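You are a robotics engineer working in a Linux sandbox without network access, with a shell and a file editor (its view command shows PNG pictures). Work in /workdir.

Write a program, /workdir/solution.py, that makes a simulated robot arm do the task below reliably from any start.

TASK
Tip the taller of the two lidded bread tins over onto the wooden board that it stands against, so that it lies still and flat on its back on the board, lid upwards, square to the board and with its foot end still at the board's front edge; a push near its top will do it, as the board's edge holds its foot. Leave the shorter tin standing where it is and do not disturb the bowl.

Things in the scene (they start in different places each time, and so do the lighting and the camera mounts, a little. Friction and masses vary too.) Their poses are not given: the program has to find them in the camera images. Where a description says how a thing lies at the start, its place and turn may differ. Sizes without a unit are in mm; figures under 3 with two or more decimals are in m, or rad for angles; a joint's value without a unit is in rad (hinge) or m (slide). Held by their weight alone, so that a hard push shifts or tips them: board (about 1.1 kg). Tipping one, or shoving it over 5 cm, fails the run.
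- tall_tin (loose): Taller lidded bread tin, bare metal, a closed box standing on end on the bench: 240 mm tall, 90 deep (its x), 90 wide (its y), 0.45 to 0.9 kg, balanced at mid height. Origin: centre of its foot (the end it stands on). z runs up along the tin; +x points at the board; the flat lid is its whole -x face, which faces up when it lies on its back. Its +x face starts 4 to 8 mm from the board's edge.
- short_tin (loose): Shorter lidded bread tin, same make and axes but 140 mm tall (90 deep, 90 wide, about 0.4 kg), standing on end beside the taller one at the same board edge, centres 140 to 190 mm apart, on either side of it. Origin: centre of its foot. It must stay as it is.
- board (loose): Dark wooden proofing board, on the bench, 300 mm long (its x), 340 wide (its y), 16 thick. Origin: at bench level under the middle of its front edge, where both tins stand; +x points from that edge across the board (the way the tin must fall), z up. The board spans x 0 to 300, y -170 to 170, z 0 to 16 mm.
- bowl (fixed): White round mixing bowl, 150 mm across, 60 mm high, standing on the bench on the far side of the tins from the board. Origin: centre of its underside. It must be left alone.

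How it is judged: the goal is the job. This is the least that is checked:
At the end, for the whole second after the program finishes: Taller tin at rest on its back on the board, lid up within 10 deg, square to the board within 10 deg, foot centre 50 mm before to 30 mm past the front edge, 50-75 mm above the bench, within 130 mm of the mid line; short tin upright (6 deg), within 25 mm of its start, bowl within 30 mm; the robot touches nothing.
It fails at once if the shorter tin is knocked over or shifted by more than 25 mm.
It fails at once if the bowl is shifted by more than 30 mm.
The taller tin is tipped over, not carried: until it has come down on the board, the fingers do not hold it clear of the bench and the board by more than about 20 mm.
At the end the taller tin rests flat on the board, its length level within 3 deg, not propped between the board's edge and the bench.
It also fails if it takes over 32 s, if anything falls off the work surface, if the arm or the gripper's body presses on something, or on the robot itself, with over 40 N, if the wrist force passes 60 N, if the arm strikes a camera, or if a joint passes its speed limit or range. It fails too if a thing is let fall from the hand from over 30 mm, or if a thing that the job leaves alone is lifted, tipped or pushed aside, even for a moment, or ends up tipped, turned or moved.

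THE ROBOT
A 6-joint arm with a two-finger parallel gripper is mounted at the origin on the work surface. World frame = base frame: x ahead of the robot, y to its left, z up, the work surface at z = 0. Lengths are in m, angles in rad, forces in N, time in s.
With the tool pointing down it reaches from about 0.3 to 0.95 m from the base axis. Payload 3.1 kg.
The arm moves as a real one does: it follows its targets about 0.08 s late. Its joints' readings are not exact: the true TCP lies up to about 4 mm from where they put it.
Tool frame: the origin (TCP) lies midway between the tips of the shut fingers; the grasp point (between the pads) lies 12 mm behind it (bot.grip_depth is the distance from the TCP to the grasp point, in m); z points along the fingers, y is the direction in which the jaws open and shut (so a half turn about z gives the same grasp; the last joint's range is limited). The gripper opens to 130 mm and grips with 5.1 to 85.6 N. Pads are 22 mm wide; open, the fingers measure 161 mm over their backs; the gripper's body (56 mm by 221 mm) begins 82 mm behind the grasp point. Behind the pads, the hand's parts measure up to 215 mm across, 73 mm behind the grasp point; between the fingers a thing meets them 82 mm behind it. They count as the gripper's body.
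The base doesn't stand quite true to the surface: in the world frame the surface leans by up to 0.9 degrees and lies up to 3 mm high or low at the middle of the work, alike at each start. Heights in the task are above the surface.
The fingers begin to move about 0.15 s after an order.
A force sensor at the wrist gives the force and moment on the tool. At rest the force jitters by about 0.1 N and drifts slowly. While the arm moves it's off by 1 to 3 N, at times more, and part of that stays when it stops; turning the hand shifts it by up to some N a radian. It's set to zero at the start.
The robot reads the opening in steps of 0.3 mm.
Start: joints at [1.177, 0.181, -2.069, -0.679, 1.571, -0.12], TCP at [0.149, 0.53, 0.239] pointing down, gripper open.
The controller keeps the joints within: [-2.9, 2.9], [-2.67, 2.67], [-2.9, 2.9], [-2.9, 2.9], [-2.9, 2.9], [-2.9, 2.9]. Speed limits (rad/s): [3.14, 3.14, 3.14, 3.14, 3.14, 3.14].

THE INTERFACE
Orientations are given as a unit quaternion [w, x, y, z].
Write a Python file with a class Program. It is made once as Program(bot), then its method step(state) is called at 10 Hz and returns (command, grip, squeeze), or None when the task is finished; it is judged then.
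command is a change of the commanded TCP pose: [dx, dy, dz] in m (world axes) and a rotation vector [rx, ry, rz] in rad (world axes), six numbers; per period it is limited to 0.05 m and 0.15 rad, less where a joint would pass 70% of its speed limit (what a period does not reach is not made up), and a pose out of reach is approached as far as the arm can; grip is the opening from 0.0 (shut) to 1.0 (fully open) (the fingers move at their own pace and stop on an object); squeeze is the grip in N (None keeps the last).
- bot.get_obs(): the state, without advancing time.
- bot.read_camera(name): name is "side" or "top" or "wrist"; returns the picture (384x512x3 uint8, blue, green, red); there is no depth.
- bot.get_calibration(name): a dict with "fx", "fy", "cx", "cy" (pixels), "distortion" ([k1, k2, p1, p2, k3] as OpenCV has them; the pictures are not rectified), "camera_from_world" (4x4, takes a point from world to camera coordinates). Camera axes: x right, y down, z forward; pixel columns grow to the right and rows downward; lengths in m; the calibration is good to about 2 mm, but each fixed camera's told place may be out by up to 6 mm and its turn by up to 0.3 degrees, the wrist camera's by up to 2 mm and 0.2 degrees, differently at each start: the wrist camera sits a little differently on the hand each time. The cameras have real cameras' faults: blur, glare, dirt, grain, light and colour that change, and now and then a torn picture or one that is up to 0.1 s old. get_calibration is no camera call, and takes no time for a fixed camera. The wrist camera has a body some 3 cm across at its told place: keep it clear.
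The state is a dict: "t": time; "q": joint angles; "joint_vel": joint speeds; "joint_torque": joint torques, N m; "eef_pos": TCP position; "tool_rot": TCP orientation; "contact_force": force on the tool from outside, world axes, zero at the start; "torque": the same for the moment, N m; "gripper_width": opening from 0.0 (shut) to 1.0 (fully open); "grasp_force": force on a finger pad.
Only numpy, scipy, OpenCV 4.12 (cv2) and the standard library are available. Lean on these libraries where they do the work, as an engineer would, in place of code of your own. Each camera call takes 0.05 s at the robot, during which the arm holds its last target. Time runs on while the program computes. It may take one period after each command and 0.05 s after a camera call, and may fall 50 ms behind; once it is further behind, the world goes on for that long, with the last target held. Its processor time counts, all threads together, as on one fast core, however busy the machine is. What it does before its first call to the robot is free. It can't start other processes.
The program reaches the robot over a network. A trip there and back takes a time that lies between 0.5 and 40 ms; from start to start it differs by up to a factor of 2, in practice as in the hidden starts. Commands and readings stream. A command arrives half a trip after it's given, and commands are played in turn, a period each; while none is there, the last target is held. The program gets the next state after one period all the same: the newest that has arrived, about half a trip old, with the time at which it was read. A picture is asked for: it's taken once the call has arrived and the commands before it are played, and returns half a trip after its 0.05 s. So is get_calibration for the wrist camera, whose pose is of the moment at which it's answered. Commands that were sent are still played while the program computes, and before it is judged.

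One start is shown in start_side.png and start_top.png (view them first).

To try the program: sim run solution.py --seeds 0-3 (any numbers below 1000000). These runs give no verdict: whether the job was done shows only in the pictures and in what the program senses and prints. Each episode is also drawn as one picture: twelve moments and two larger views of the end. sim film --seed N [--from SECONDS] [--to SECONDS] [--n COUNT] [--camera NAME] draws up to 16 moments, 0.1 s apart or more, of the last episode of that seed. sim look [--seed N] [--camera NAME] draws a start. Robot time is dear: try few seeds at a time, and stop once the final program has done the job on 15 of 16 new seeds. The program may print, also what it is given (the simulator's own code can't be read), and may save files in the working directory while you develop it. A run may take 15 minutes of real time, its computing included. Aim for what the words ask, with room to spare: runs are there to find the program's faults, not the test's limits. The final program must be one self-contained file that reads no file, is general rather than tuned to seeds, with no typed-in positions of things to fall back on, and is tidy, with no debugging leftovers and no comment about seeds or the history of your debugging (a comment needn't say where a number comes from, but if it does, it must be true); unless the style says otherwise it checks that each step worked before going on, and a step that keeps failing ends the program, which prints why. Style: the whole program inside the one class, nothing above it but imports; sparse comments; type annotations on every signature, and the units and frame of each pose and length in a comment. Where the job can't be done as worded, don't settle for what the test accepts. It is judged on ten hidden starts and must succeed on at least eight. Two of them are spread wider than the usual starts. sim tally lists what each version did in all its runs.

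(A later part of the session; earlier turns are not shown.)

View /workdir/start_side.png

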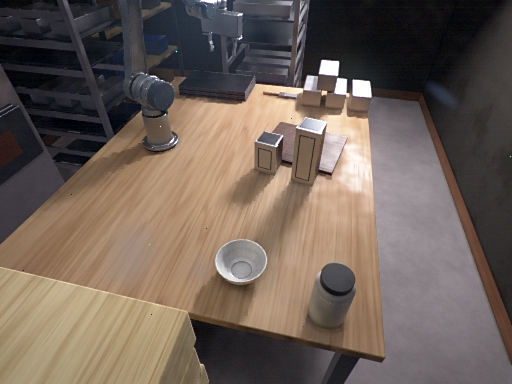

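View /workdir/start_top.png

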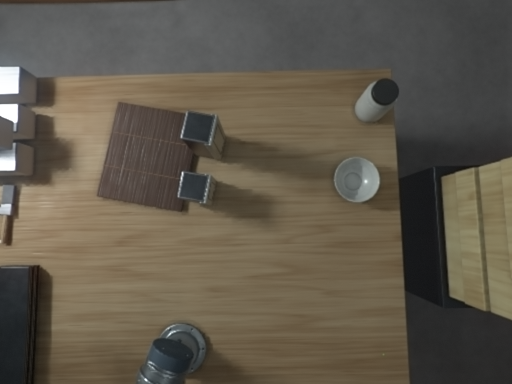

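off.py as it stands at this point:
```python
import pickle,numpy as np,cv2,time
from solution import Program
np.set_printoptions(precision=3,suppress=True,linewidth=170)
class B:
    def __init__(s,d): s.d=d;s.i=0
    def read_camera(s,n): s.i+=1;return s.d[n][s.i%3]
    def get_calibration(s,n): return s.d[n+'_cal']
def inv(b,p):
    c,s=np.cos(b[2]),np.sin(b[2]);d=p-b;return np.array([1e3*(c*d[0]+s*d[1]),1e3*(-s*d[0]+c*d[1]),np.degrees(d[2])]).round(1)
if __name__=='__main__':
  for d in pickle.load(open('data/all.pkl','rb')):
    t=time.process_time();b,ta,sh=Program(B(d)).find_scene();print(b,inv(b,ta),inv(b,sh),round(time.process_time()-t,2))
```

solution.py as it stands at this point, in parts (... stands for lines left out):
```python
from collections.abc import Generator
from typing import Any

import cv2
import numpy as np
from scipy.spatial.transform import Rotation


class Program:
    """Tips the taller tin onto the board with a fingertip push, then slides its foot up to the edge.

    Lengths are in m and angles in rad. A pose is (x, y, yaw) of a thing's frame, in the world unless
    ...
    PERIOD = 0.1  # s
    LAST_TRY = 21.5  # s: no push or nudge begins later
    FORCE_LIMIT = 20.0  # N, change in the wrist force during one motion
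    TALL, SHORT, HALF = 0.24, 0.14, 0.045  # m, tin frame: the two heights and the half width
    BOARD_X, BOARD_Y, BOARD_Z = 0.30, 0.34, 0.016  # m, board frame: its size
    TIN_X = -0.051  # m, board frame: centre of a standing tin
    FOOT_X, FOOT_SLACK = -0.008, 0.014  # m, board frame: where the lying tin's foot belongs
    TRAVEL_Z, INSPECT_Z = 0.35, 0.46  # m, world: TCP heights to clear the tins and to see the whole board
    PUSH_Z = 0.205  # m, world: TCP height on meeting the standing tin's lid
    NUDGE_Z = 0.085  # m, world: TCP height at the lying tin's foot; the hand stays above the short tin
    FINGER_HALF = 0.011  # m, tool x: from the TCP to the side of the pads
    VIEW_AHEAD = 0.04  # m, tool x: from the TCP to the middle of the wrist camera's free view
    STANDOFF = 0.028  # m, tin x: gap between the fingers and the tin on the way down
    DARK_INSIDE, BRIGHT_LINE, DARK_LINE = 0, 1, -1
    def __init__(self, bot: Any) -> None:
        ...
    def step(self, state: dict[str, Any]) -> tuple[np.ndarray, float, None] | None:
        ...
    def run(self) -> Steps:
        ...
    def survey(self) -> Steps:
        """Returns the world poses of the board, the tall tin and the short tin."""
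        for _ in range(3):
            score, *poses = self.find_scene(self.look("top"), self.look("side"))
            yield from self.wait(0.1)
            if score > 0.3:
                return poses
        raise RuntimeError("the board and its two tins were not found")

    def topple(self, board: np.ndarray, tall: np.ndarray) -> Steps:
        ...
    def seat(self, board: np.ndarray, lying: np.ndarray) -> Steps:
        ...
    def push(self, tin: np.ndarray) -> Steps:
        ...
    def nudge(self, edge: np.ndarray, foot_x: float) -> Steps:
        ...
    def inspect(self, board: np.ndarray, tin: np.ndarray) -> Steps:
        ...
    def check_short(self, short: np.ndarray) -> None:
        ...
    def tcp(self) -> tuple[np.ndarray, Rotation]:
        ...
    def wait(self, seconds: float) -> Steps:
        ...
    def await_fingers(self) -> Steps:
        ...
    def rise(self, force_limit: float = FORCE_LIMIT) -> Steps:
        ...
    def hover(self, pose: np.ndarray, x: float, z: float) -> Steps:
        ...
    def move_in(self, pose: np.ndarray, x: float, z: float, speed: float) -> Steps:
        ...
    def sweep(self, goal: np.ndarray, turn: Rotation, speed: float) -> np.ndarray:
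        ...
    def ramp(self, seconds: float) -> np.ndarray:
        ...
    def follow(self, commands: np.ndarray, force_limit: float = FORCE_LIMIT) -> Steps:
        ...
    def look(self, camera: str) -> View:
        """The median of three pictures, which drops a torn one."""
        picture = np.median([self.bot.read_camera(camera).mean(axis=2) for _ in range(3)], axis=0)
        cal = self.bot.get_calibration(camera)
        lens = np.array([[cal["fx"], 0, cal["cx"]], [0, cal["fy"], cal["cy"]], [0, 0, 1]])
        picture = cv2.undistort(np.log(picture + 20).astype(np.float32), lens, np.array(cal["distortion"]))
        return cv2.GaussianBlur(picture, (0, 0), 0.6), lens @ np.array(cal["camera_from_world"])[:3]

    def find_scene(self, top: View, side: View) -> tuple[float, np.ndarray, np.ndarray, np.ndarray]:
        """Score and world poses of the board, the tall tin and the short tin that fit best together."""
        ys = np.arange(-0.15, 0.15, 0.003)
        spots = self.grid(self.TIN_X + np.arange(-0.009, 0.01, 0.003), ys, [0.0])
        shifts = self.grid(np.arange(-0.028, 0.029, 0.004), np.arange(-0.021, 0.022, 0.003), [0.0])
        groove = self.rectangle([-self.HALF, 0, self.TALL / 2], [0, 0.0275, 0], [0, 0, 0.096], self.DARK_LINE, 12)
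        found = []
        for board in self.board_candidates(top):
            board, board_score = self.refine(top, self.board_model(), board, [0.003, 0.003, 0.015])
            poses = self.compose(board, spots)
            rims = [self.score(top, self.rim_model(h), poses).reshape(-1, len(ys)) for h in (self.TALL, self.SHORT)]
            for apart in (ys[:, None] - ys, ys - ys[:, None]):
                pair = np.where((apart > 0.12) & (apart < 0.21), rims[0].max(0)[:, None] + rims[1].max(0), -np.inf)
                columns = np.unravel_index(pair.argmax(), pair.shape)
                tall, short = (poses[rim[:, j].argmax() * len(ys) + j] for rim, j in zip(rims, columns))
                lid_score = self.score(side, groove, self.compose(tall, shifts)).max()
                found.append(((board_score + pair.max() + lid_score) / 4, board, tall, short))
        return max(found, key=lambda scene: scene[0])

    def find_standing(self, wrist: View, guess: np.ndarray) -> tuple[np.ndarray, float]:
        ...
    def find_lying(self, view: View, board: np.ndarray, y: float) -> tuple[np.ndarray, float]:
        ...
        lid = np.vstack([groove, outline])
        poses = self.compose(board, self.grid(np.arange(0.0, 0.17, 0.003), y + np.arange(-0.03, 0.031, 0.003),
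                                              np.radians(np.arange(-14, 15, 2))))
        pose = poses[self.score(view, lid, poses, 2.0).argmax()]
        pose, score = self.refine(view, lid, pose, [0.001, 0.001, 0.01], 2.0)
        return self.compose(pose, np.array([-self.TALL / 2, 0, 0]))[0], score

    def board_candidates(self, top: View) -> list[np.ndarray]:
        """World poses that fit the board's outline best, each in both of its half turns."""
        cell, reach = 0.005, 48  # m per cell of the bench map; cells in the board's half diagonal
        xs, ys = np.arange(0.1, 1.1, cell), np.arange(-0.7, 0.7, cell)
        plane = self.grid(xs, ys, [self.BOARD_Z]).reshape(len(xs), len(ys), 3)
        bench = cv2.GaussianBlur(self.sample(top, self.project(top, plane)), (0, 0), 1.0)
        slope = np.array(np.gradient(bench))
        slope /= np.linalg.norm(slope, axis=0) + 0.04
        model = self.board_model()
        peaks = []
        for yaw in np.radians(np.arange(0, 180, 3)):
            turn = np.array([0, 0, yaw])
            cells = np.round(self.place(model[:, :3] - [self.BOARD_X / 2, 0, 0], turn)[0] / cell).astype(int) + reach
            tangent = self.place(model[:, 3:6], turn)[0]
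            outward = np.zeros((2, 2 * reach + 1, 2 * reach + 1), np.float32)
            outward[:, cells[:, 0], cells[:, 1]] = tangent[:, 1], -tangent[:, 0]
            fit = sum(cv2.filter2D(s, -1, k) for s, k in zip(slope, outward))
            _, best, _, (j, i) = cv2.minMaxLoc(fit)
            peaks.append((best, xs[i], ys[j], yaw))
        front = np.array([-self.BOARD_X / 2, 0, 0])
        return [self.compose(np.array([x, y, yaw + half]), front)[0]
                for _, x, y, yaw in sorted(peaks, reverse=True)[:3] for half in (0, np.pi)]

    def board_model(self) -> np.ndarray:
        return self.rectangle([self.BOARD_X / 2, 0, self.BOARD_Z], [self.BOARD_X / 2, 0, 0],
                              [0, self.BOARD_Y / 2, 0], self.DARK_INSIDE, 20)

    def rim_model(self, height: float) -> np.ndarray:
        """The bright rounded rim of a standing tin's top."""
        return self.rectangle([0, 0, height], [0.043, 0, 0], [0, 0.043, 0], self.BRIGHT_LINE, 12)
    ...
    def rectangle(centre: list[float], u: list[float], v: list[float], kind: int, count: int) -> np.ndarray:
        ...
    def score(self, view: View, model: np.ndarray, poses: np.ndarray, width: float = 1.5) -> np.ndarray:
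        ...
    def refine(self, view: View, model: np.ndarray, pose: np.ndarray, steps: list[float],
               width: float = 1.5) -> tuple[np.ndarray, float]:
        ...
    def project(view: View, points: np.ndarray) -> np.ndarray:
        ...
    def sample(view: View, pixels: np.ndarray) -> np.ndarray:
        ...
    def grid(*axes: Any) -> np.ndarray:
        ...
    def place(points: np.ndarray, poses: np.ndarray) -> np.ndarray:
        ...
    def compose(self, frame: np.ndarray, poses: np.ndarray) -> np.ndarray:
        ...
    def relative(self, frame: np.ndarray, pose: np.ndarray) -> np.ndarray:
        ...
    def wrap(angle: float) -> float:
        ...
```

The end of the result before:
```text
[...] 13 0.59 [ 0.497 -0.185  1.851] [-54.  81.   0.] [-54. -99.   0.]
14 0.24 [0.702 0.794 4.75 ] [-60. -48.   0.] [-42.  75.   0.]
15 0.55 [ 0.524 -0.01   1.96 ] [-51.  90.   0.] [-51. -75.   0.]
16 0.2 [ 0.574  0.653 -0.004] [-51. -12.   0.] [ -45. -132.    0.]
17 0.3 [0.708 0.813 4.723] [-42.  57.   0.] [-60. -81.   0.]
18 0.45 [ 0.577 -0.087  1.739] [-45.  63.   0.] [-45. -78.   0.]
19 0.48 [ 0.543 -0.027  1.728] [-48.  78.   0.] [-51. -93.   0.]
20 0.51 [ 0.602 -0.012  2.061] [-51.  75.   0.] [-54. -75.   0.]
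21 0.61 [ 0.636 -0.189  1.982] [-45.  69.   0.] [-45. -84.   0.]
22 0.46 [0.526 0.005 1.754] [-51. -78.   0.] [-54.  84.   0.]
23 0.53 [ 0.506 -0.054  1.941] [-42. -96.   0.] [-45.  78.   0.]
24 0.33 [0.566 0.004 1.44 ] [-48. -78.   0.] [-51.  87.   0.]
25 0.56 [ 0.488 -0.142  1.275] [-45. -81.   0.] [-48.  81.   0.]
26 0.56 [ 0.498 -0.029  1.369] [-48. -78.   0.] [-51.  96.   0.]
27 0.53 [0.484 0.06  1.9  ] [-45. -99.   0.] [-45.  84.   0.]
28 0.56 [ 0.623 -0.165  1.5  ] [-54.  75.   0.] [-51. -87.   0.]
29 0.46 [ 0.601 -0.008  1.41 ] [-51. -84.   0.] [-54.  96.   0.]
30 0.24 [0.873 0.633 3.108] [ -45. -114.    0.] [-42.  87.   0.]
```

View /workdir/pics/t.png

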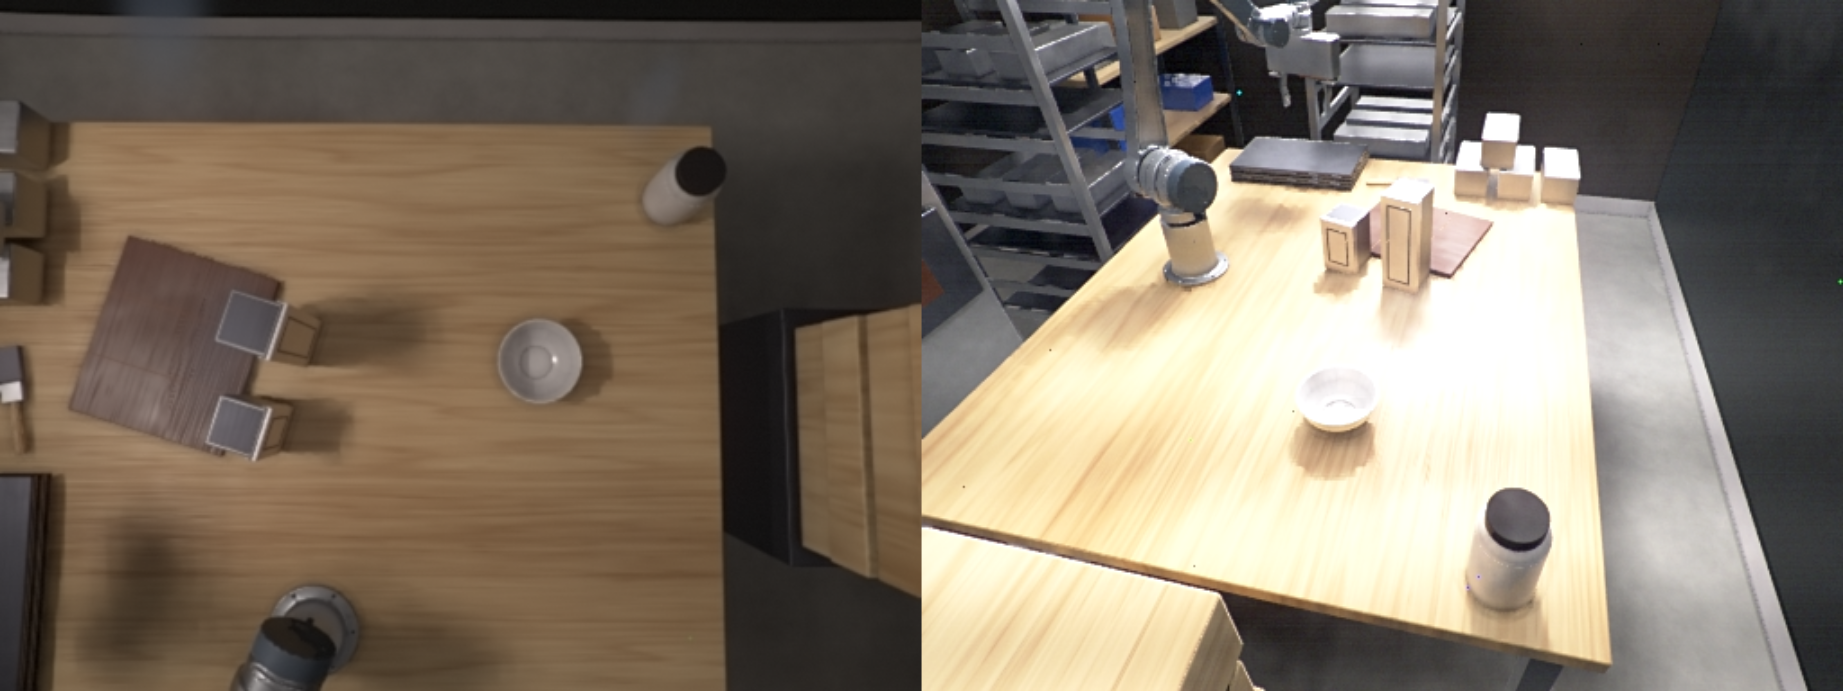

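```bash
cd /workdir; python3 - <<'E'
import pickle,cv2,numpy as np
D=pickle.load(open('data/all2.pkl','rb'))
cv2.imwrite('pics/t.png',np.vstack([np.hstack([D[k][n][0] for k in ks for n in('top','side')]) for ks in ((14,16),(17,30),(24,12))]))
E
```

View /workdir/pics/t.png

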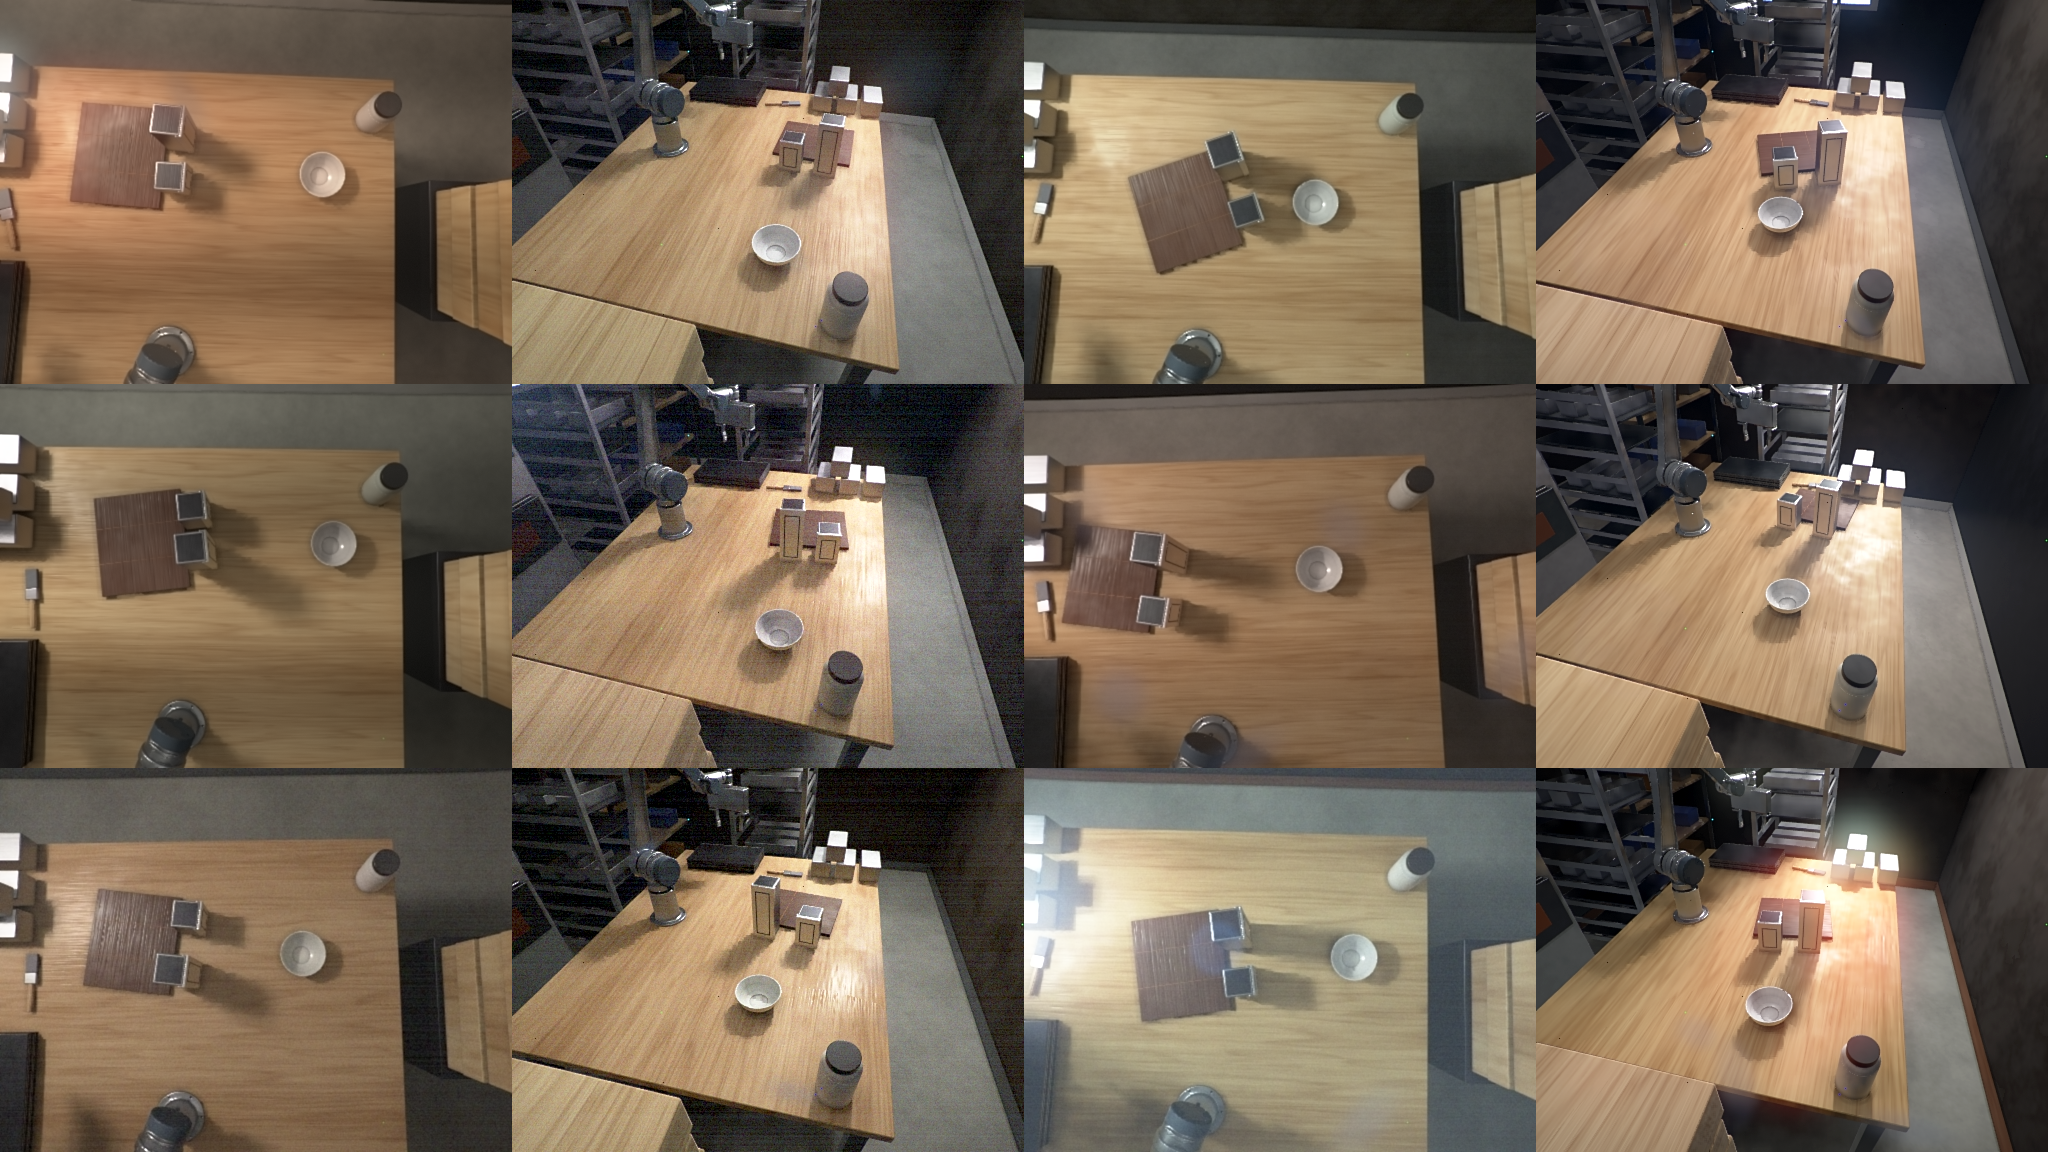

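```bash
cd /workdir; python3 - <<'E'
s=open('solution.py').read()
a=s.index('    def board_candidates');b=s.index('    def board_model')
s=s[:a]+'''    def board_candidates(self, top: View) -> list[np.ndarray]:
        """World poses at the few places that fit the board's outline best, each in all four quarter turns."""
        cell, reach = 0.005, 48  # m per cell of the bench map; cells in the board's half diagonal
        xs, ys = np.arange(0.1, 1.1, cell), np.arange(-0.7, 0.7, cell)
        pixels = self.project(top, self.grid(xs, ys, [self.BOARD_Z]).reshape(len(xs), len(ys), 3))
        in_picture = ((pixels > 2) & (pixels < np.array(top[0].shape[::-1]) - 3)).all(axis=2)
        slope = np.array(np.gradient(cv2.GaussianBlur(self.sample(top, pixels), (0, 0), 1.0))) * in_picture
        slope /= np.linalg.norm(slope, axis=0) + 0.02
        model = self.board_model()
        yaws = np.radians(np.arange(0, 180, 3))
        fits = []
        for yaw in yaws:
            turn = np.array([0, 0, yaw])
            cells = np.round(self.place(model[:, :3] - [self.BOARD_X / 2, 0, 0], turn)[0] / cell).astype(int) + reach
            tangent = self.place(model[:, 3:6], turn)[0]
            outward = np.zeros((2, 2 * reach + 1, 2 * reach + 1), np.float32)
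            outward[:, cells[:, 0], cells[:, 1]] = tangent[:, 1], -tangent[:, 0]
            fits.append(sum(cv2.filter2D(s, -1, k, borderType=cv2.BORDER_CONSTANT) for s, k in zip(slope, outward)))
        fits = np.array(fits)
        peaks = np.argwhere(fits == maximum_filter(fits, size=(9, 7, 7), mode=("wrap", "nearest", "nearest")))
        front = np.array([-self.BOARD_X / 2, 0, 0])
        return [self.compose(np.array([xs[i], ys[j], yaws[k] + half]), front)[0]
                for k, i, j in peaks[np.argsort(-fits[tuple(peaks.T)])[:6]] for half in (0, np.pi)]

'''+s[b:]
s=s.replace("at the few places that fit the board's outline best, each in all four quarter turns","of the few distinct best fits of the board's outline, each in both of its half turns")
s=s.replace("from scipy.spatial","from scipy.ndimage import maximum_filter\nfrom scipy.spatial")
s=s.replace('''"""The median of three pictures, which drops a torn one."""''','''"""The median of three pictures, which drops a torn one, in green, where the board stands out."""''').replace("read_camera(camera).mean(axis=2)","read_camera(camera)[..., 1]")
open('solution.py','w').write(s)
E
cat > o4.py <<'E'
from off import *
import solution
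from multiprocessing import Pool
cv2.setNumThreads(1)
D=pickle.load(open('data/all2.pkl','rb'))
def one(k):
    d=D[k];F=[]
    solution.max=lambda *a,**kw:(F.append(a[0]) if kw else None,max(*a,**kw))[1]
    rng=np.random.default_rng(k);out=f'{k:2d} '
    for mode in range(3):
        e=dict(d)
        for n in('top','side'):
            if mode==1: e[n]=[np.clip(cv2.GaussianBlur(i*.6+70,(0,0),.8)+rng.normal(0,4,i.shape),0,255) for i in d[n]]
            if mode==2 and n=='side': e[n]=[0*i+100 for i in d[n]]
        P=Program(B(e));t=time.process_time();sc,b,ta,sh=P.find_scene(P.look('top'),P.look('side'));t=time.process_time()-t
        if mode==0: ref=ta;out+=f'{b} {inv(b,ta)[:2]} {inv(b,sh)[:2]} t{t:.2f}'
        bad=lambda p:np.linalg.norm(p[:2]-ref[:2])>.015 or abs(P.wrap(p[2]-ref[2]))>.08
        far=[f[0] for f in F[-1] if np.linalg.norm(f[1][:2]-b[:2])>.05];sw=[f[0] for f in F[-1] if bad(f[2])]
        out+=f' | {sc:.2f} wrong {max(sw):.2f} far {max(far):.2f} {"BAD" if bad(ta) else ""}'
    return out
with Pool(4) as p: print('\n'.join(p.map(one,range(len(D)))))
E
python3 o4.py
```

```text
 0 [0.468 0.121 1.283] [-48. -81.] [-48.  96.] t0.57 | 0.46 wrong 0.25 far 0.22  | 0.19 wrong 0.12 far 0.10  | 0.30 wrong 0.19 far 0.14 
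 1 [0.511 0.033 1.376] [-54. -78.] [-51.  90.] t0.56 | 0.51 wrong 0.31 far 0.25  | 0.22 wrong 0.13 far 0.11  | 0.33 wrong 0.23 far 0.21 
 2 [ 0.592 -0.078  1.698] [-48. -81.] [-45.  93.] t0.56 | 0.61 wrong 0.39 far 0.26  | 0.26 wrong 0.18 far 0.14  | 0.42 wrong 0.29 far 0.20 
 3 [ 0.549 -0.176  1.769] [-51.  90.] [-51. -87.] t0.61 | 0.65 wrong 0.49 far 0.26  | 0.31 wrong 0.23 far 0.13  | 0.46 wrong 0.40 far 0.23 
 4 [0.511 0.033 1.376] [-54. -78.] [-51.  90.] t0.60 | 0.51 wrong 0.31 far 0.25  | 0.22 wrong 0.13 far 0.11  | 0.33 wrong 0.23 far 0.21 
 5 [0.624 0.019 1.376] [-51. -87.] [-45.  90.] t0.59 | 0.59 wrong 0.34 far 0.25  | 0.25 wrong 0.16 far 0.13  | 0.39 wrong 0.25 far 0.19 
 6 [ 0.538 -0.062  1.343] [-51. -93.] [-51. 102.] t0.58 | 0.55 wrong 0.27 far 0.20  | 0.26 wrong 0.13 far 0.12  | 0.38 wrong 0.24 far 0.18 
 7 [ 0.529 -0.098  1.455] [-48.  87.] [-45. -96.] t0.57 | 0.53 wrong 0.37 far 0.23  | 0.22 wrong 0.14 far 0.11  | 0.35 wrong 0.27 far 0.17 
 8 [ 0.539 -0.038  1.687] [-51.  96.] [-51. -81.] t0.56 | 0.48 wrong 0.35 far 0.18  | 0.21 wrong 0.15 far 0.10  | 0.32 wrong 0.26 far 0.15 
 9 [0.696 0.093 1.649] [-51.  78.] [-48. -78.] t0.58 | 0.51 wrong 0.29 far 0.29  | 0.19 wrong 0.14 far 0.14  | 0.34 wrong 0.23 far 0.23 
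10 [0.591 0.035 1.182] [-51.  78.] [-51. -78.] t0.57 | 0.55 wrong 0.36 far 0.24  | 0.24 wrong 0.18 far 0.12  | 0.38 wrong 0.27 far 0.19 
11 [ 0.656 -0.073  1.728] [-45.  84.] [-51. -81.] t0.56 | 0.61 wrong 0.37 far 0.22  | 0.24 wrong 0.14 far 0.11  | 0.41 wrong 0.28 far 0.19 
12 [ 0.495 -0.07   1.747] [-51. -72.] [-48.  81.] t0.55 | 0.41 wrong 0.26 far 0.20  | 0.18 wrong 0.10 far 0.09  | 0.29 wrong 0.17 far 0.14 
13 [ 0.497 -0.185  1.851] [-54.  81.] [-54. -99.] t0.55 | 0.60 wrong 0.45 far 0.24  | 0.24 wrong 0.17 far 0.14  | 0.41 wrong 0.36 far 0.18 
14 [0.622 0.038 1.511] [-42. -84.] [-42.  60.] t0.54 | 0.45 wrong 0.27 far 0.20  | 0.18 wrong 0.10 far 0.09  | 0.30 wrong 0.18 far 0.12 
15 [ 0.524 -0.01   1.96 ] [-51.  90.] [-51. -75.] t0.56 | 0.55 wrong 0.32 far 0.22  | 0.26 wrong 0.14 far 0.10  | 0.36 wrong 0.25 far 0.15 
16 [ 0.519 -0.084  1.926] [-48. -99.] [-45.  72.] t0.55 | 0.52 wrong 0.40 far 0.24  | 0.20 wrong 0.16 far 0.10  | 0.36 wrong 0.31 far 0.17 
17 [ 0.623 -0.002  1.694] [-51.  72.] [-48. -78.] t0.55 | 0.55 wrong 0.30 far 0.24  | 0.22 wrong 0.13 far 0.11  | 0.37 wrong 0.24 far 0.17 
18 [ 0.58  -0.075  1.773] [-54.  72.] [-57. -72.] t0.56 | 0.44 wrong 0.32 far 0.23  | 0.21 wrong 0.15 far 0.12  | 0.36 wrong 0.29 far 0.21 
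19 [ 0.544 -0.027  1.732] [-48.  78.] [-51. -90.] t0.55 | 0.48 wrong 0.31 far 0.19  | 0.19 wrong 0.12 far 0.08  | 0.31 wrong 0.22 far 0.15 
20 [ 0.602 -0.012  2.061] [-51.  75.] [-54. -75.] t0.55 | 0.51 wrong 0.38 far 0.27  | 0.22 wrong 0.15 far 0.14  | 0.35 wrong 0.30 far 0.22 
21 [ 0.636 -0.189  1.982] [-45.  69.] [-45. -84.] t0.58 | 0.62 wrong 0.48 far 0.22  | 0.25 wrong 0.19 far 0.10  | 0.43 wrong 0.38 far 0.18 
22 [0.526 0.005 1.754] [-51. -78.] [-54.  84.] t0.61 | 0.48 wrong 0.30 far 0.26  | 0.19 wrong 0.13 far 0.11  | 0.32 wrong 0.24 far 0.15 
23 [ 0.506 -0.054  1.941] [-42. -96.] [-45.  78.] t0.60 | 0.54 wrong 0.36 far 0.24  | 0.21 wrong 0.15 far 0.10  | 0.38 wrong 0.27 far 0.17 
24 [0.566 0.004 1.44 ] [-48. -78.] [-51.  87.] t0.56 | 0.33 wrong 0.26 far 0.20  | 0.12 wrong 0.11 far 0.09  | 0.23 wrong 0.19 far 0.14 
25 [ 0.488 -0.142  1.275] [-45. -81.] [-48.  81.] t0.56 | 0.57 wrong 0.33 far 0.27  | 0.26 wrong 0.16 far 0.14  | 0.37 wrong 0.25 far 0.22 
26 [ 0.497 -0.029  1.369] [-48. -78.] [-51.  96.] t0.56 | 0.57 wrong 0.38 far 0.20  | 0.22 wrong 0.14 far 0.09  | 0.39 wrong 0.29 far 0.17 
27 [0.484 0.06  1.9  ] [-45. -99.] [-45.  84.] t0.56 | 0.54 wrong 0.31 far 0.25  | 0.22 wrong 0.13 far 0.12  | 0.37 wrong 0.22 far 0.17 
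28 [ 0.623 -0.165  1.5  ] [-54.  75.] [-51. -87.] t0.56 | 0.57 wrong 0.48 far 0.23  | 0.23 wrong 0.18 far 0.11  | 0.39 wrong 0.37 far 0.19 
29 [ 0.604 -0.008  1.417] [-51. -81.] [-54.  99.] t0.57 | 0.47 wrong 0.31 far 0.19  | 0.17 wrong 0.09 far 0.09  | 0.29 wrong 0.16 far 0.13 
30 [0.523 0.189 1.466] [-48. -84.] [-45.  99.] t0.56 | 0.47 wrong 0.32 far 0.21  | 0.20 wrong 0.12 far 0.11  | 0.33 wrong 0.20 far 0.15 
31 [ 0.609 -0.083  1.182] [-54.  90.] [-51. -72.] t0.56 | 0.52 wrong 0.32 far 0.18  | 0.22 wrong 0.14 far 0.10  | 0.34 wrong 0.22 far 0.15 
32 [0.563 0.039 2.005] [-51.  72.] [-51. -90.] t0.57 | 0.46 wrong 0.29 far 0.22  | 0.19 wrong 0.13 far 0.10  | 0.30 wrong 0.27 far 0.16 
33 [ 0.617 -0.149  1.245] [-51.  84.] [-48. -81.] t0.58 | 0.55 wrong 0.36 far 0.21  | 0.23 wrong 0.18 far 0.11  | 0.39 wrong 0.27 far 0.17 
34 [ 0.492 -0.033  1.687] [-48.  69.] [-51. -87.] t0.58 | 0.55 wrong 0.37 far 0.26  | 0.24 wrong 0.16 far 0.11  | 0.38 wrong 0.27 far 0.17 
35 [0.584 0.062 1.238] [-45.  90.] [-48. -87.] t0.59 | 0.49 wrong 0.26 far 0.20  | 0.20 wrong 0.12 far 0.10  | 0.32 wrong 0.21 far 0.15 
36 [0.472 0.084 1.421] [-51. -93.] [-51.  96.] t0.55 | 0.54 wrong 0.32 far 0.35  | 0.23 wrong 0.15 far 0.14  | 0.35 wrong 0.24 far 0.19 
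37 [ 0.563 -0.032  1.507] [-48. -75.] [-48.  81.] t0.58 | 0.60 wrong 0.37 far 0.26  | 0.24 wrong 0.13 far 0.12  | 0.40 wrong 0.27 far 0.19 
38 [0.556 0.167 1.369] [-51.  81.] [-51. -75.] t0.58 | 0.55 wrong 0.40 far 0.27  | 0.24 wrong 0.17 far 0.16  | 0.39 wrong 0.28 far 0.22 
39 [ 0.502 -0.024  1.874] [-48. -84.] [-48.  87.] t0.56 | 0.58 wrong 0.43 far 0.27  | 0.25 wrong 0.17 far 0.12  | 0.41 wrong 0.30 far 0.18 
40 [ 0.484 -0.139  1.833] [-48. -84.] [-54.  69.] t0.57 | 0.52 wrong 0.44 far 0.23  | 0.23 wrong 0.21 far 0.11  | 0.37 wrong 0.34 far 0.17 
41 [ 0.534 -0.107  1.29 ] [-51.  96.] [-48. -96.] t0.58 | 0.49 wrong 0.34 far 0.20  | 0.20 wrong 0.15 far 0.10  | 0.38 wrong 0.28 far 0.17 
42 [ 0.527 -0.084  1.204] [-51. -75.] [-45.  90.] t0.56 | 0.47 wrong 0.31 far 0.19  | 0.21 wrong 0.14 far 0.11  | 0.32 wrong 0.23 far 0.14
```

```bash
cd /workdir; python3 - <<'E'
s=open('solution.py').read()
s=s.replace('''            score, *poses = self.find_scene''','''            lead, *poses = self.find_scene''').replace('''            if score > 0.3:
                return poses''','''            if lead > 1.25:
                return poses''')
s=s.replace('''"""Score and world poses of the board, the tall tin and the short tin that fit best together."""''','''"""The best fit's score over its best rival's, and its world poses of board, tall tin and short tin."""''')
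s=s.replace("found.append(((board_score + pair.max() + lid_score) / 4, board, tall, short))","found.append((board_score + pair.max() + lid_score, board, tall, short))")
s=s.replace('''        return max(found, key=lambda scene: scene[0])
''','''        best, board, tall, short = max(found, key=lambda scene: scene[0])
        rival = max(score for score, other, _, _ in found if np.linalg.norm(other[:2] - board[:2]) > 0.1)
        return best / max(rival, 0.1), board, tall, short
''')
open('solution.py','w').write(s)
E
python3 - <<'E'
from off import *
r=[]
for d in pickle.load(open('data/all2.pkl','rb')):
    P=Program(B(d));r.append(P.find_scene(P.look('top'),P.look('side'))[0])
print(np.sort(r))
E
sim run solution.py --seeds 104 | grep -v drawn; sim run solution.py --seeds 300-307 | grep -v drawn
```

```text
[1.525 1.642 1.78  2.087 2.087 2.126 2.201 2.24  2.297 2.321 2.335 2.35  2.377 2.39  2.397 2.405 2.442 2.451 2.508 2.518 2.548 2.554 2.565 2.598 2.61  2.637 2.659 2.671
 2.687 2.712 2.749 2.755 2.764 2.764 2.795 2.797 2.814 2.836 2.838 2.874 2.88  2.884 2.911]
seed 104: ran (20.76 s, 0.9 s of it while the program computed)
  peaks (forces smoothed over 0.04 s; joint_speed as a share of its limit): {'wrist_N': 2.91, 'joint_speed': 0.39}
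  printed:
    Nudging the tin: foot -34 mm from the edge, +0.0 deg from square.
    The tall tin lies on the board: foot -4 mm from the edge, +0.9 deg from square.
1 run
seed 300: ran (20.72 s, 0.86 s of it while the program computed)
  peaks (forces smoothed over 0.04 s; joint_speed as a share of its limit): {'wrist_N': 2.69, 'joint_speed': 0.42}
  printed:
    Nudging the tin: foot -37 mm from the edge, +0.0 deg from square.
    The tall tin lies on the board: foot -3 mm from the edge, -0.1 deg from square.
seed 301: ran (21.34 s, 0.93 s of it while the program computed)
  peaks (forces smoothed over 0.04 s; joint_speed as a share of its limit): {'wrist_N': 3.17, 'joint_speed': 0.41}
  printed:
    Nudging the tin: foot -32 mm from the edge, +0.4 deg from square.
    The tall tin lies on the board: foot -4 mm from the edge, -1.7 deg from square.
seed 302: ran (20.85 s, 0.89 s of it while the program computed)
  peaks (forces smoothed over 0.04 s; joint_speed as a share of its limit): {'wrist_N': 3.0, 'joint_speed': 0.38}
  printed:
    Nudging the tin: foot -27 mm from the edge, +1.3 deg from square.
    The tall tin lies on the board: foot -13 mm from the edge, +0.0 deg from square.
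seed 303: ran (21.78 s, 0.92 s of it while the program computed)
  peaks (forces smoothed over 0.04 s; joint_speed as a share of its limit): {'wrist_N': 3.0, 'joint_speed': 0.42}
  printed:
    Nudging the tin: foot -33 mm from the edge, -0.1 deg from square.
    The tall tin lies on the board: foot -3 mm from the edge, -0.9 deg from square.
seed 304: ran (21.07 s, 0.88 s of it while the program computed)
  peaks (forces smoothed over 0.04 s; joint_speed as a share of its limit): {'wrist_N': 3.35, 'joint_speed': 0.35}
  printed:
    Nudging the tin: foot -36 mm from the edge, -0.3 deg from square.
    The tall tin lies on the board: foot -1 mm from the edge, +0.4 deg from square.
seed 305: ran (20.76 s, 0.9 s of it while the program computed)
  peaks (forces smoothed over 0.04 s; joint_speed as a share of its limit): {'wrist_N': 3.22, 'joint_speed': 0.4}
  printed:
    Nudging the tin: foot -22 mm from the edge, -0.6 deg from square.
    The tall tin lies on the board: foot -5 mm from the edge, -0.6 deg from square.
seed 306: ran (22.69 s, 0.83 s of it while the program computed)
  peaks (forces smoothed over 0.04 s; joint_speed as a share of its limit): {'wrist_N': 3.11, 'joint_speed': 0.38}
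  printed:
    Nudging the tin: foot -26 mm from the edge, -0.6 deg from square.
    The tall tin lies on the board: foot -6 mm from the edge, -0.1 deg from square.
seed 307: ran (21.74 s, 0.89 s of it while the program computed)
  peaks (forces smoothed over 0.04 s; joint_speed as a share of its limit): {'wrist_N': 3.16, 'joint_speed': 0.4}
  printed:
    Nudging the tin: foot -48 mm from the edge, -0.4 deg from square.
    The tall tin lies on the board: foot +6 mm from the edge, +0.9 deg from square.
8 run
```

```bash
cd /workdir; sim run solution.py --seeds 308-315 | grep -v drawn; python3 - <<'E'
import cv2,glob,numpy as np
def g(s):
    im=cv2.imread(sorted(glob.glob(f'pics/film_*_{s}.png'))[-1])[675:]
    im=np.hstack([im[:330,60:540],im[60:390,620:1100]]).copy();cv2.putText(im,str(s),(5,320),0,.8,(0,255,255),2);return im
for n,a in(('t',300),('u',308)):
    cv2.imwrite(f'pics/{n}.png',np.vstack([np.hstack([g(s),g(s+1)]) for s in range(a,a+8,2)]))
E
```

View /workdir/pics/t.png

View /workdir/pics/u.png

```text
seed 308: ran (14.06 s, 0.71 s of it while the program computed)
  peaks (forces smoothed over 0.04 s; joint_speed as a share of its limit): {'wrist_N': 2.91, 'joint_speed': 0.36}
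  printed:
    The tall tin lies on the board: foot -20 mm from the edge, +0.7 deg from square.
seed 309: ran (14.32 s, 0.77 s of it while the program computed)
  peaks (forces smoothed over 0.04 s; joint_speed as a share of its limit): {'wrist_N': 2.86, 'joint_speed': 0.37}
  printed:
    The tall tin lies on the board: foot -22 mm from the edge, +0.6 deg from square.
seed 310: ran (20.33 s, 0.88 s of it while the program computed)
  peaks (forces smoothed over 0.04 s; joint_speed as a share of its limit): {'wrist_N': 3.06, 'joint_speed': 0.37}
  printed:
    Nudging the tin: foot -27 mm from the edge, +1.0 deg from square.
    The tall tin lies on the board: foot -3 mm from the edge, +1.1 deg from square.
seed 311: ran (21.53 s, 0.88 s of it while the program computed)
  peaks (forces smoothed over 0.04 s; joint_speed as a share of its limit): {'wrist_N': 2.66, 'joint_speed': 0.35}
  printed:
    Nudging the tin: foot -35 mm from the edge, +0.0 deg from square.
    The tall tin lies on the board: foot -2 mm from the edge, +0.3 deg from square.
seed 312: ran (21.17 s, 0.91 s of it while the program computed)
  peaks (forces smoothed over 0.04 s; joint_speed as a share of its limit): {'wrist_N': 3.07, 'joint_speed': 0.4}
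  printed:
    Nudging the tin: foot -29 mm from the edge, +0.1 deg from square.
    The tall tin lies on the board: foot -4 mm from the edge, -0.6 deg from square.
seed 313: ran (21.3 s, 0.94 s of it while the program computed)
  peaks (forces smoothed over 0.04 s; joint_speed as a share of its limit): {'wrist_N': 3.23, 'joint_speed': 0.42}
  printed:
    Nudging the tin: foot -31 mm from the edge, +0.0 deg from square.
    The tall tin lies on the board: foot -0 mm from the edge, -0.4 deg from square.
seed 314: ran (20.69 s, 0.9 s of it while the program computed)
  peaks (forces smoothed over 0.04 s; joint_speed as a share of its limit): {'wrist_N': 2.93, 'joint_speed': 0.35}
  printed:
    Nudging the tin: foot -25 mm from the edge, +0.1 deg from square.
    The tall tin lies on the board: foot -15 mm from the edge, -0.3 deg from square.
seed 315: ran (20.92 s, 0.86 s of it while the program computed)
  peaks (forces smoothed over 0.04 s; joint_speed as a share of its limit): {'wrist_N': 3.43, 'joint_speed': 0.35}
  printed:
    Nudging the tin: foot -33 mm from the edge, +0.1 deg from square.
    The tall tin lies on the board: foot -10 mm from the edge, -0.1 deg from square.
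8 run
```

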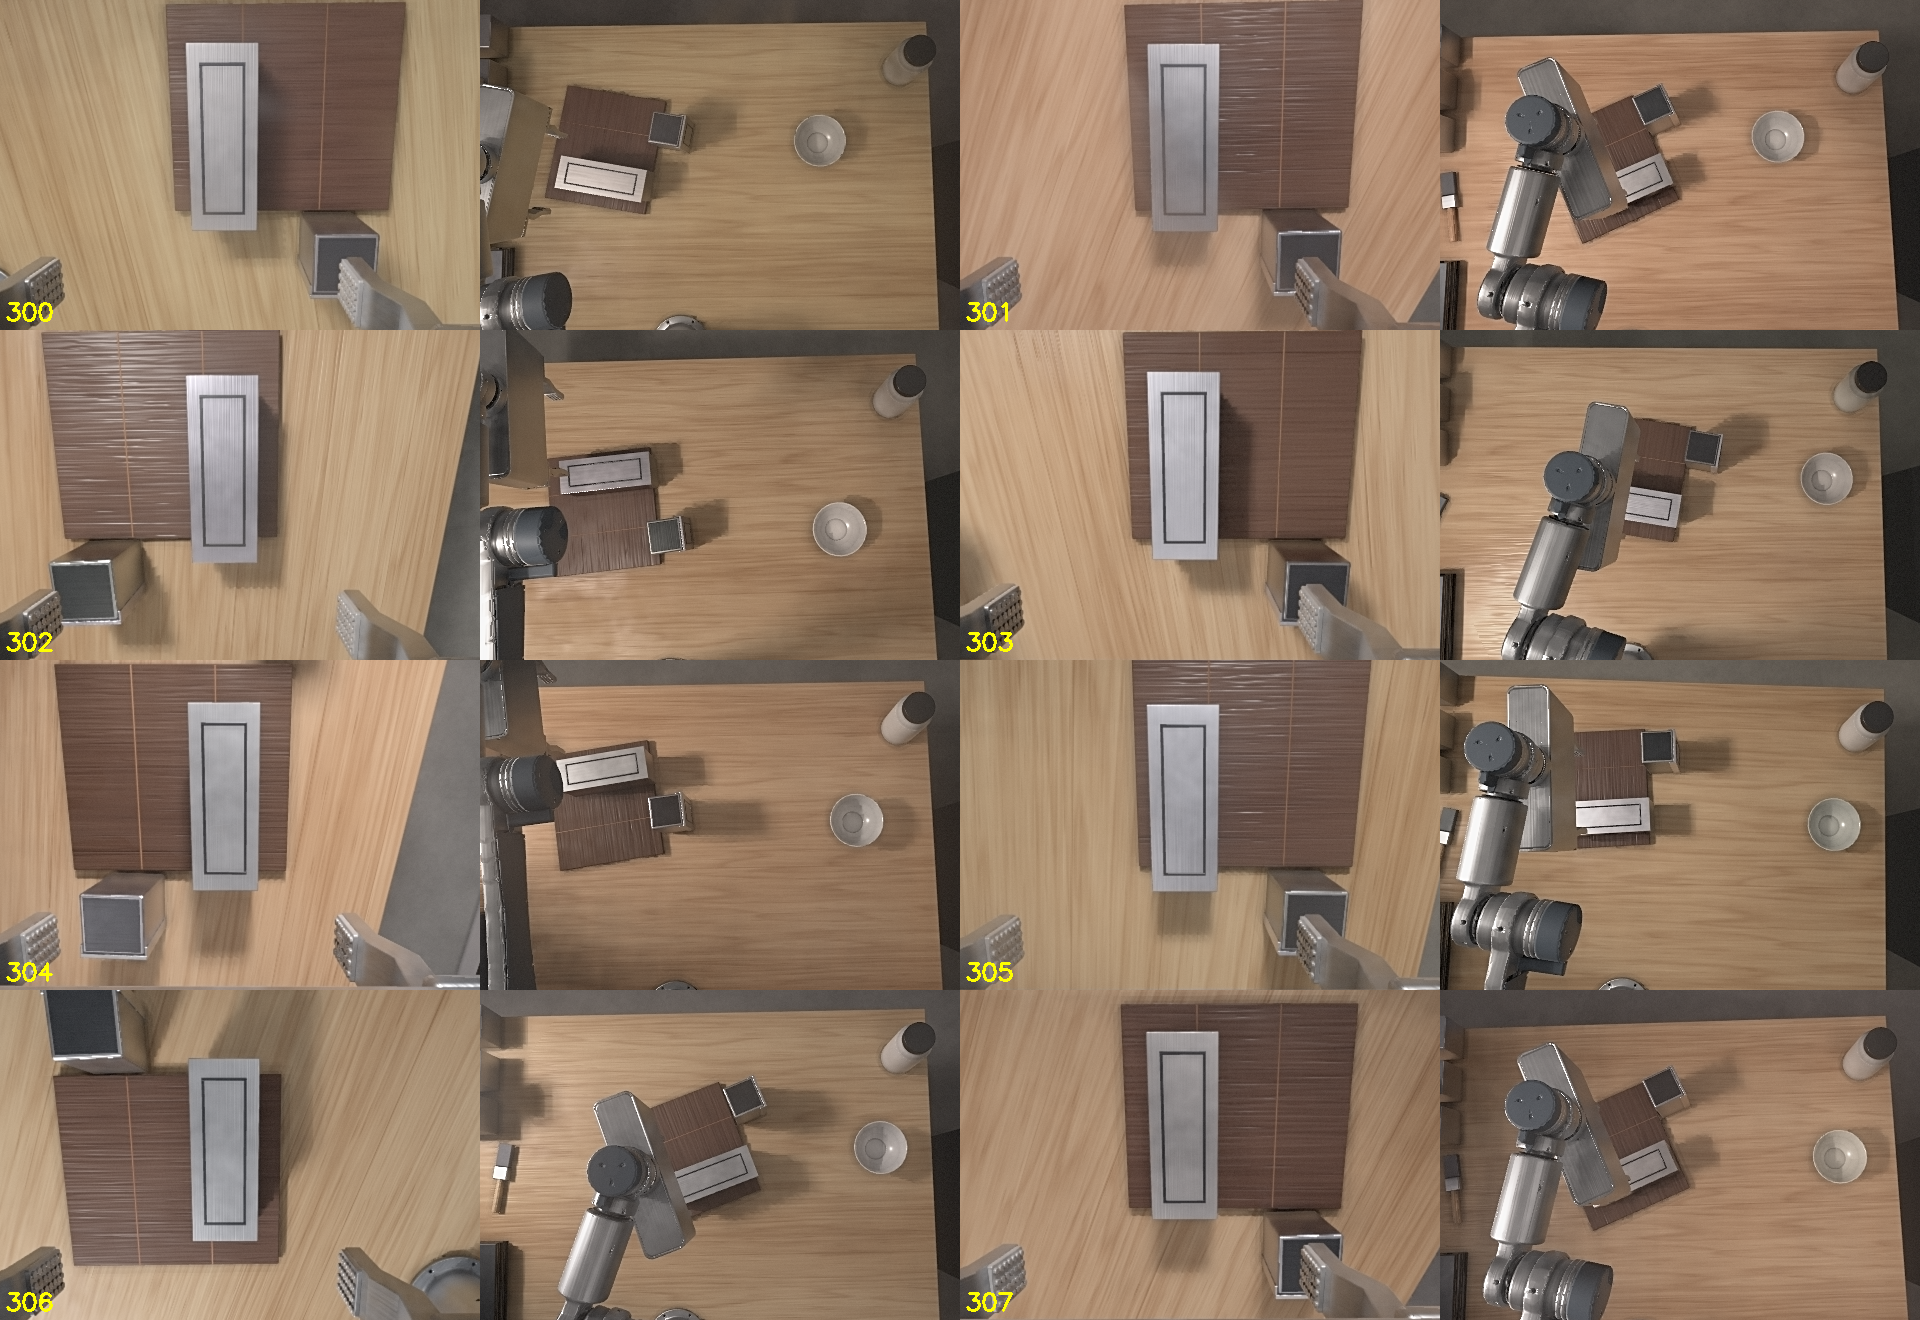

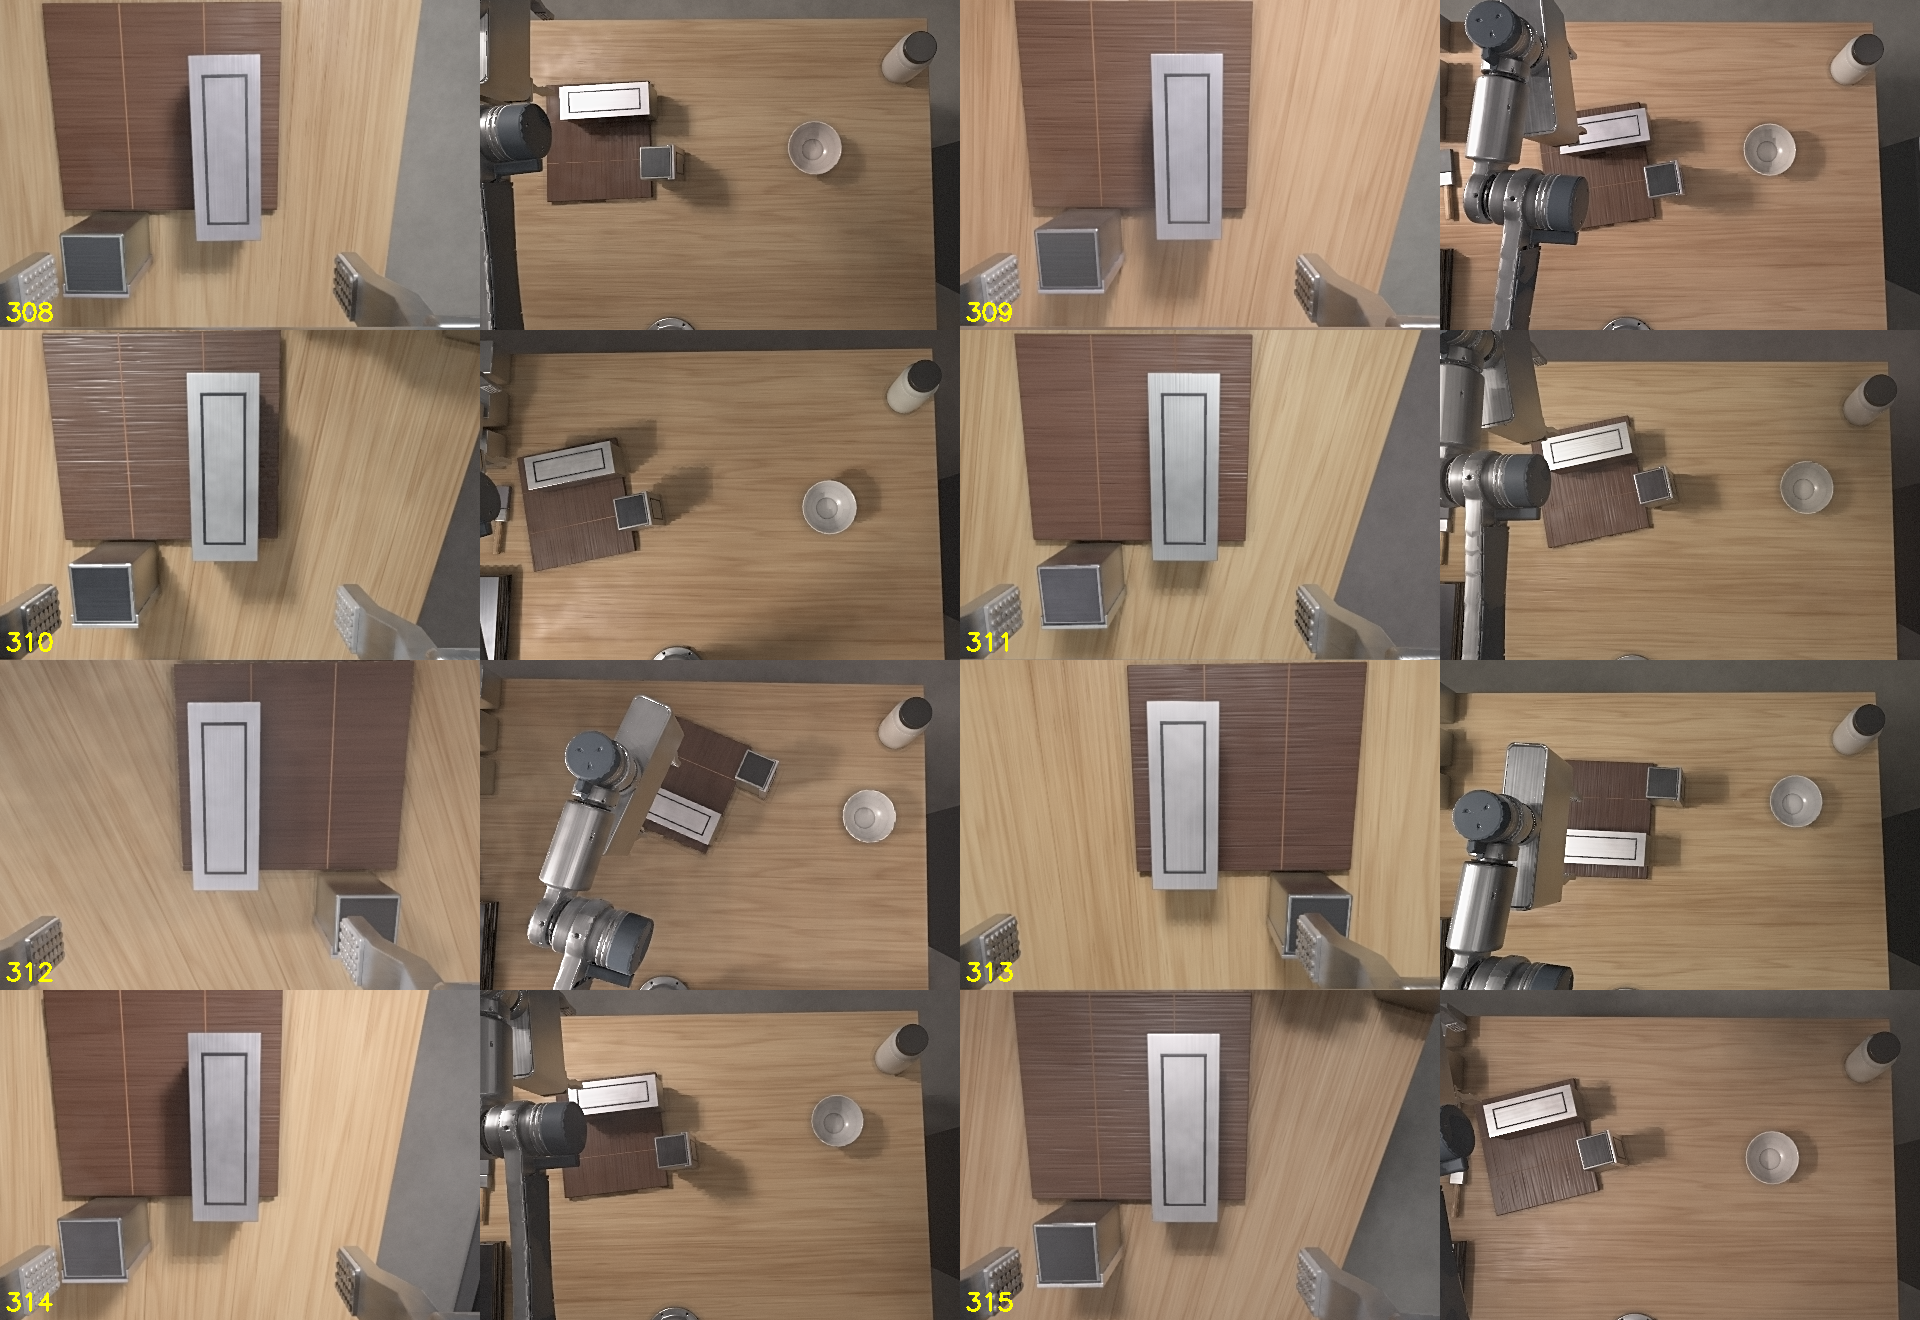

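```bash
cd /workdir; mkdir -p scratch; mv a2.py a3.py audit.py cap.py dev*.py edit.py m.py o?.py off.py p1.py show.py v.py v2.py *.txt data scratch/; rm -rf __pycache__; sim tally; grep -nE "open\(|seed|pickle" solution.py; sed -n 1,12p solution.py; wc -l solution.py; ls
```

```text
version 1, cap.py: 12 runs, on seeds 0-11; peak wrist force 0 N, highest fall 0 mm, largest shift of a thing to be left alone 0 mm
version 2, dev.py: 2 runs, on seeds 0-1; peak wrist force 3 N, highest fall 1 mm, largest shift of a thing to be left alone 0 mm
version 3, dev.py: 4 runs, on seeds 2-5; peak wrist force 4 N, highest fall 1 mm, largest shift of a thing to be left alone 0 mm
version 4, devflip.py: 2 runs, on seeds 8-9; peak wrist force 3 N, highest fall 1 mm, largest shift of a thing to be left alone 0 mm
version 5, solution.py: 8 runs, on seeds 100-107; peak wrist force 3 N, highest fall 1 mm, largest shift of a thing to be left alone 0 mm
version 6, cap.py: 31 runs, on seeds 104,200-229; peak wrist force 0 N, highest fall 0 mm, largest shift of a thing to be left alone 0 mm
version 7, solution.py as it stands: 17 runs, on seeds 104,300-315; peak wrist force 3 N, highest fall 2 mm, largest shift of a thing to be left alone 0 mm
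from collections.abc import Generator
from typing import Any

import cv2
import numpy as np
from scipy.ndimage import maximum_filter
from scipy.spatial.transform import Rotation


class Program:
    """Tips the taller tin onto the board with a fingertip push, then slides its foot up to the edge.

358 solution.py
pics
scratch
solution.py
start_side.png
start_top.png
```

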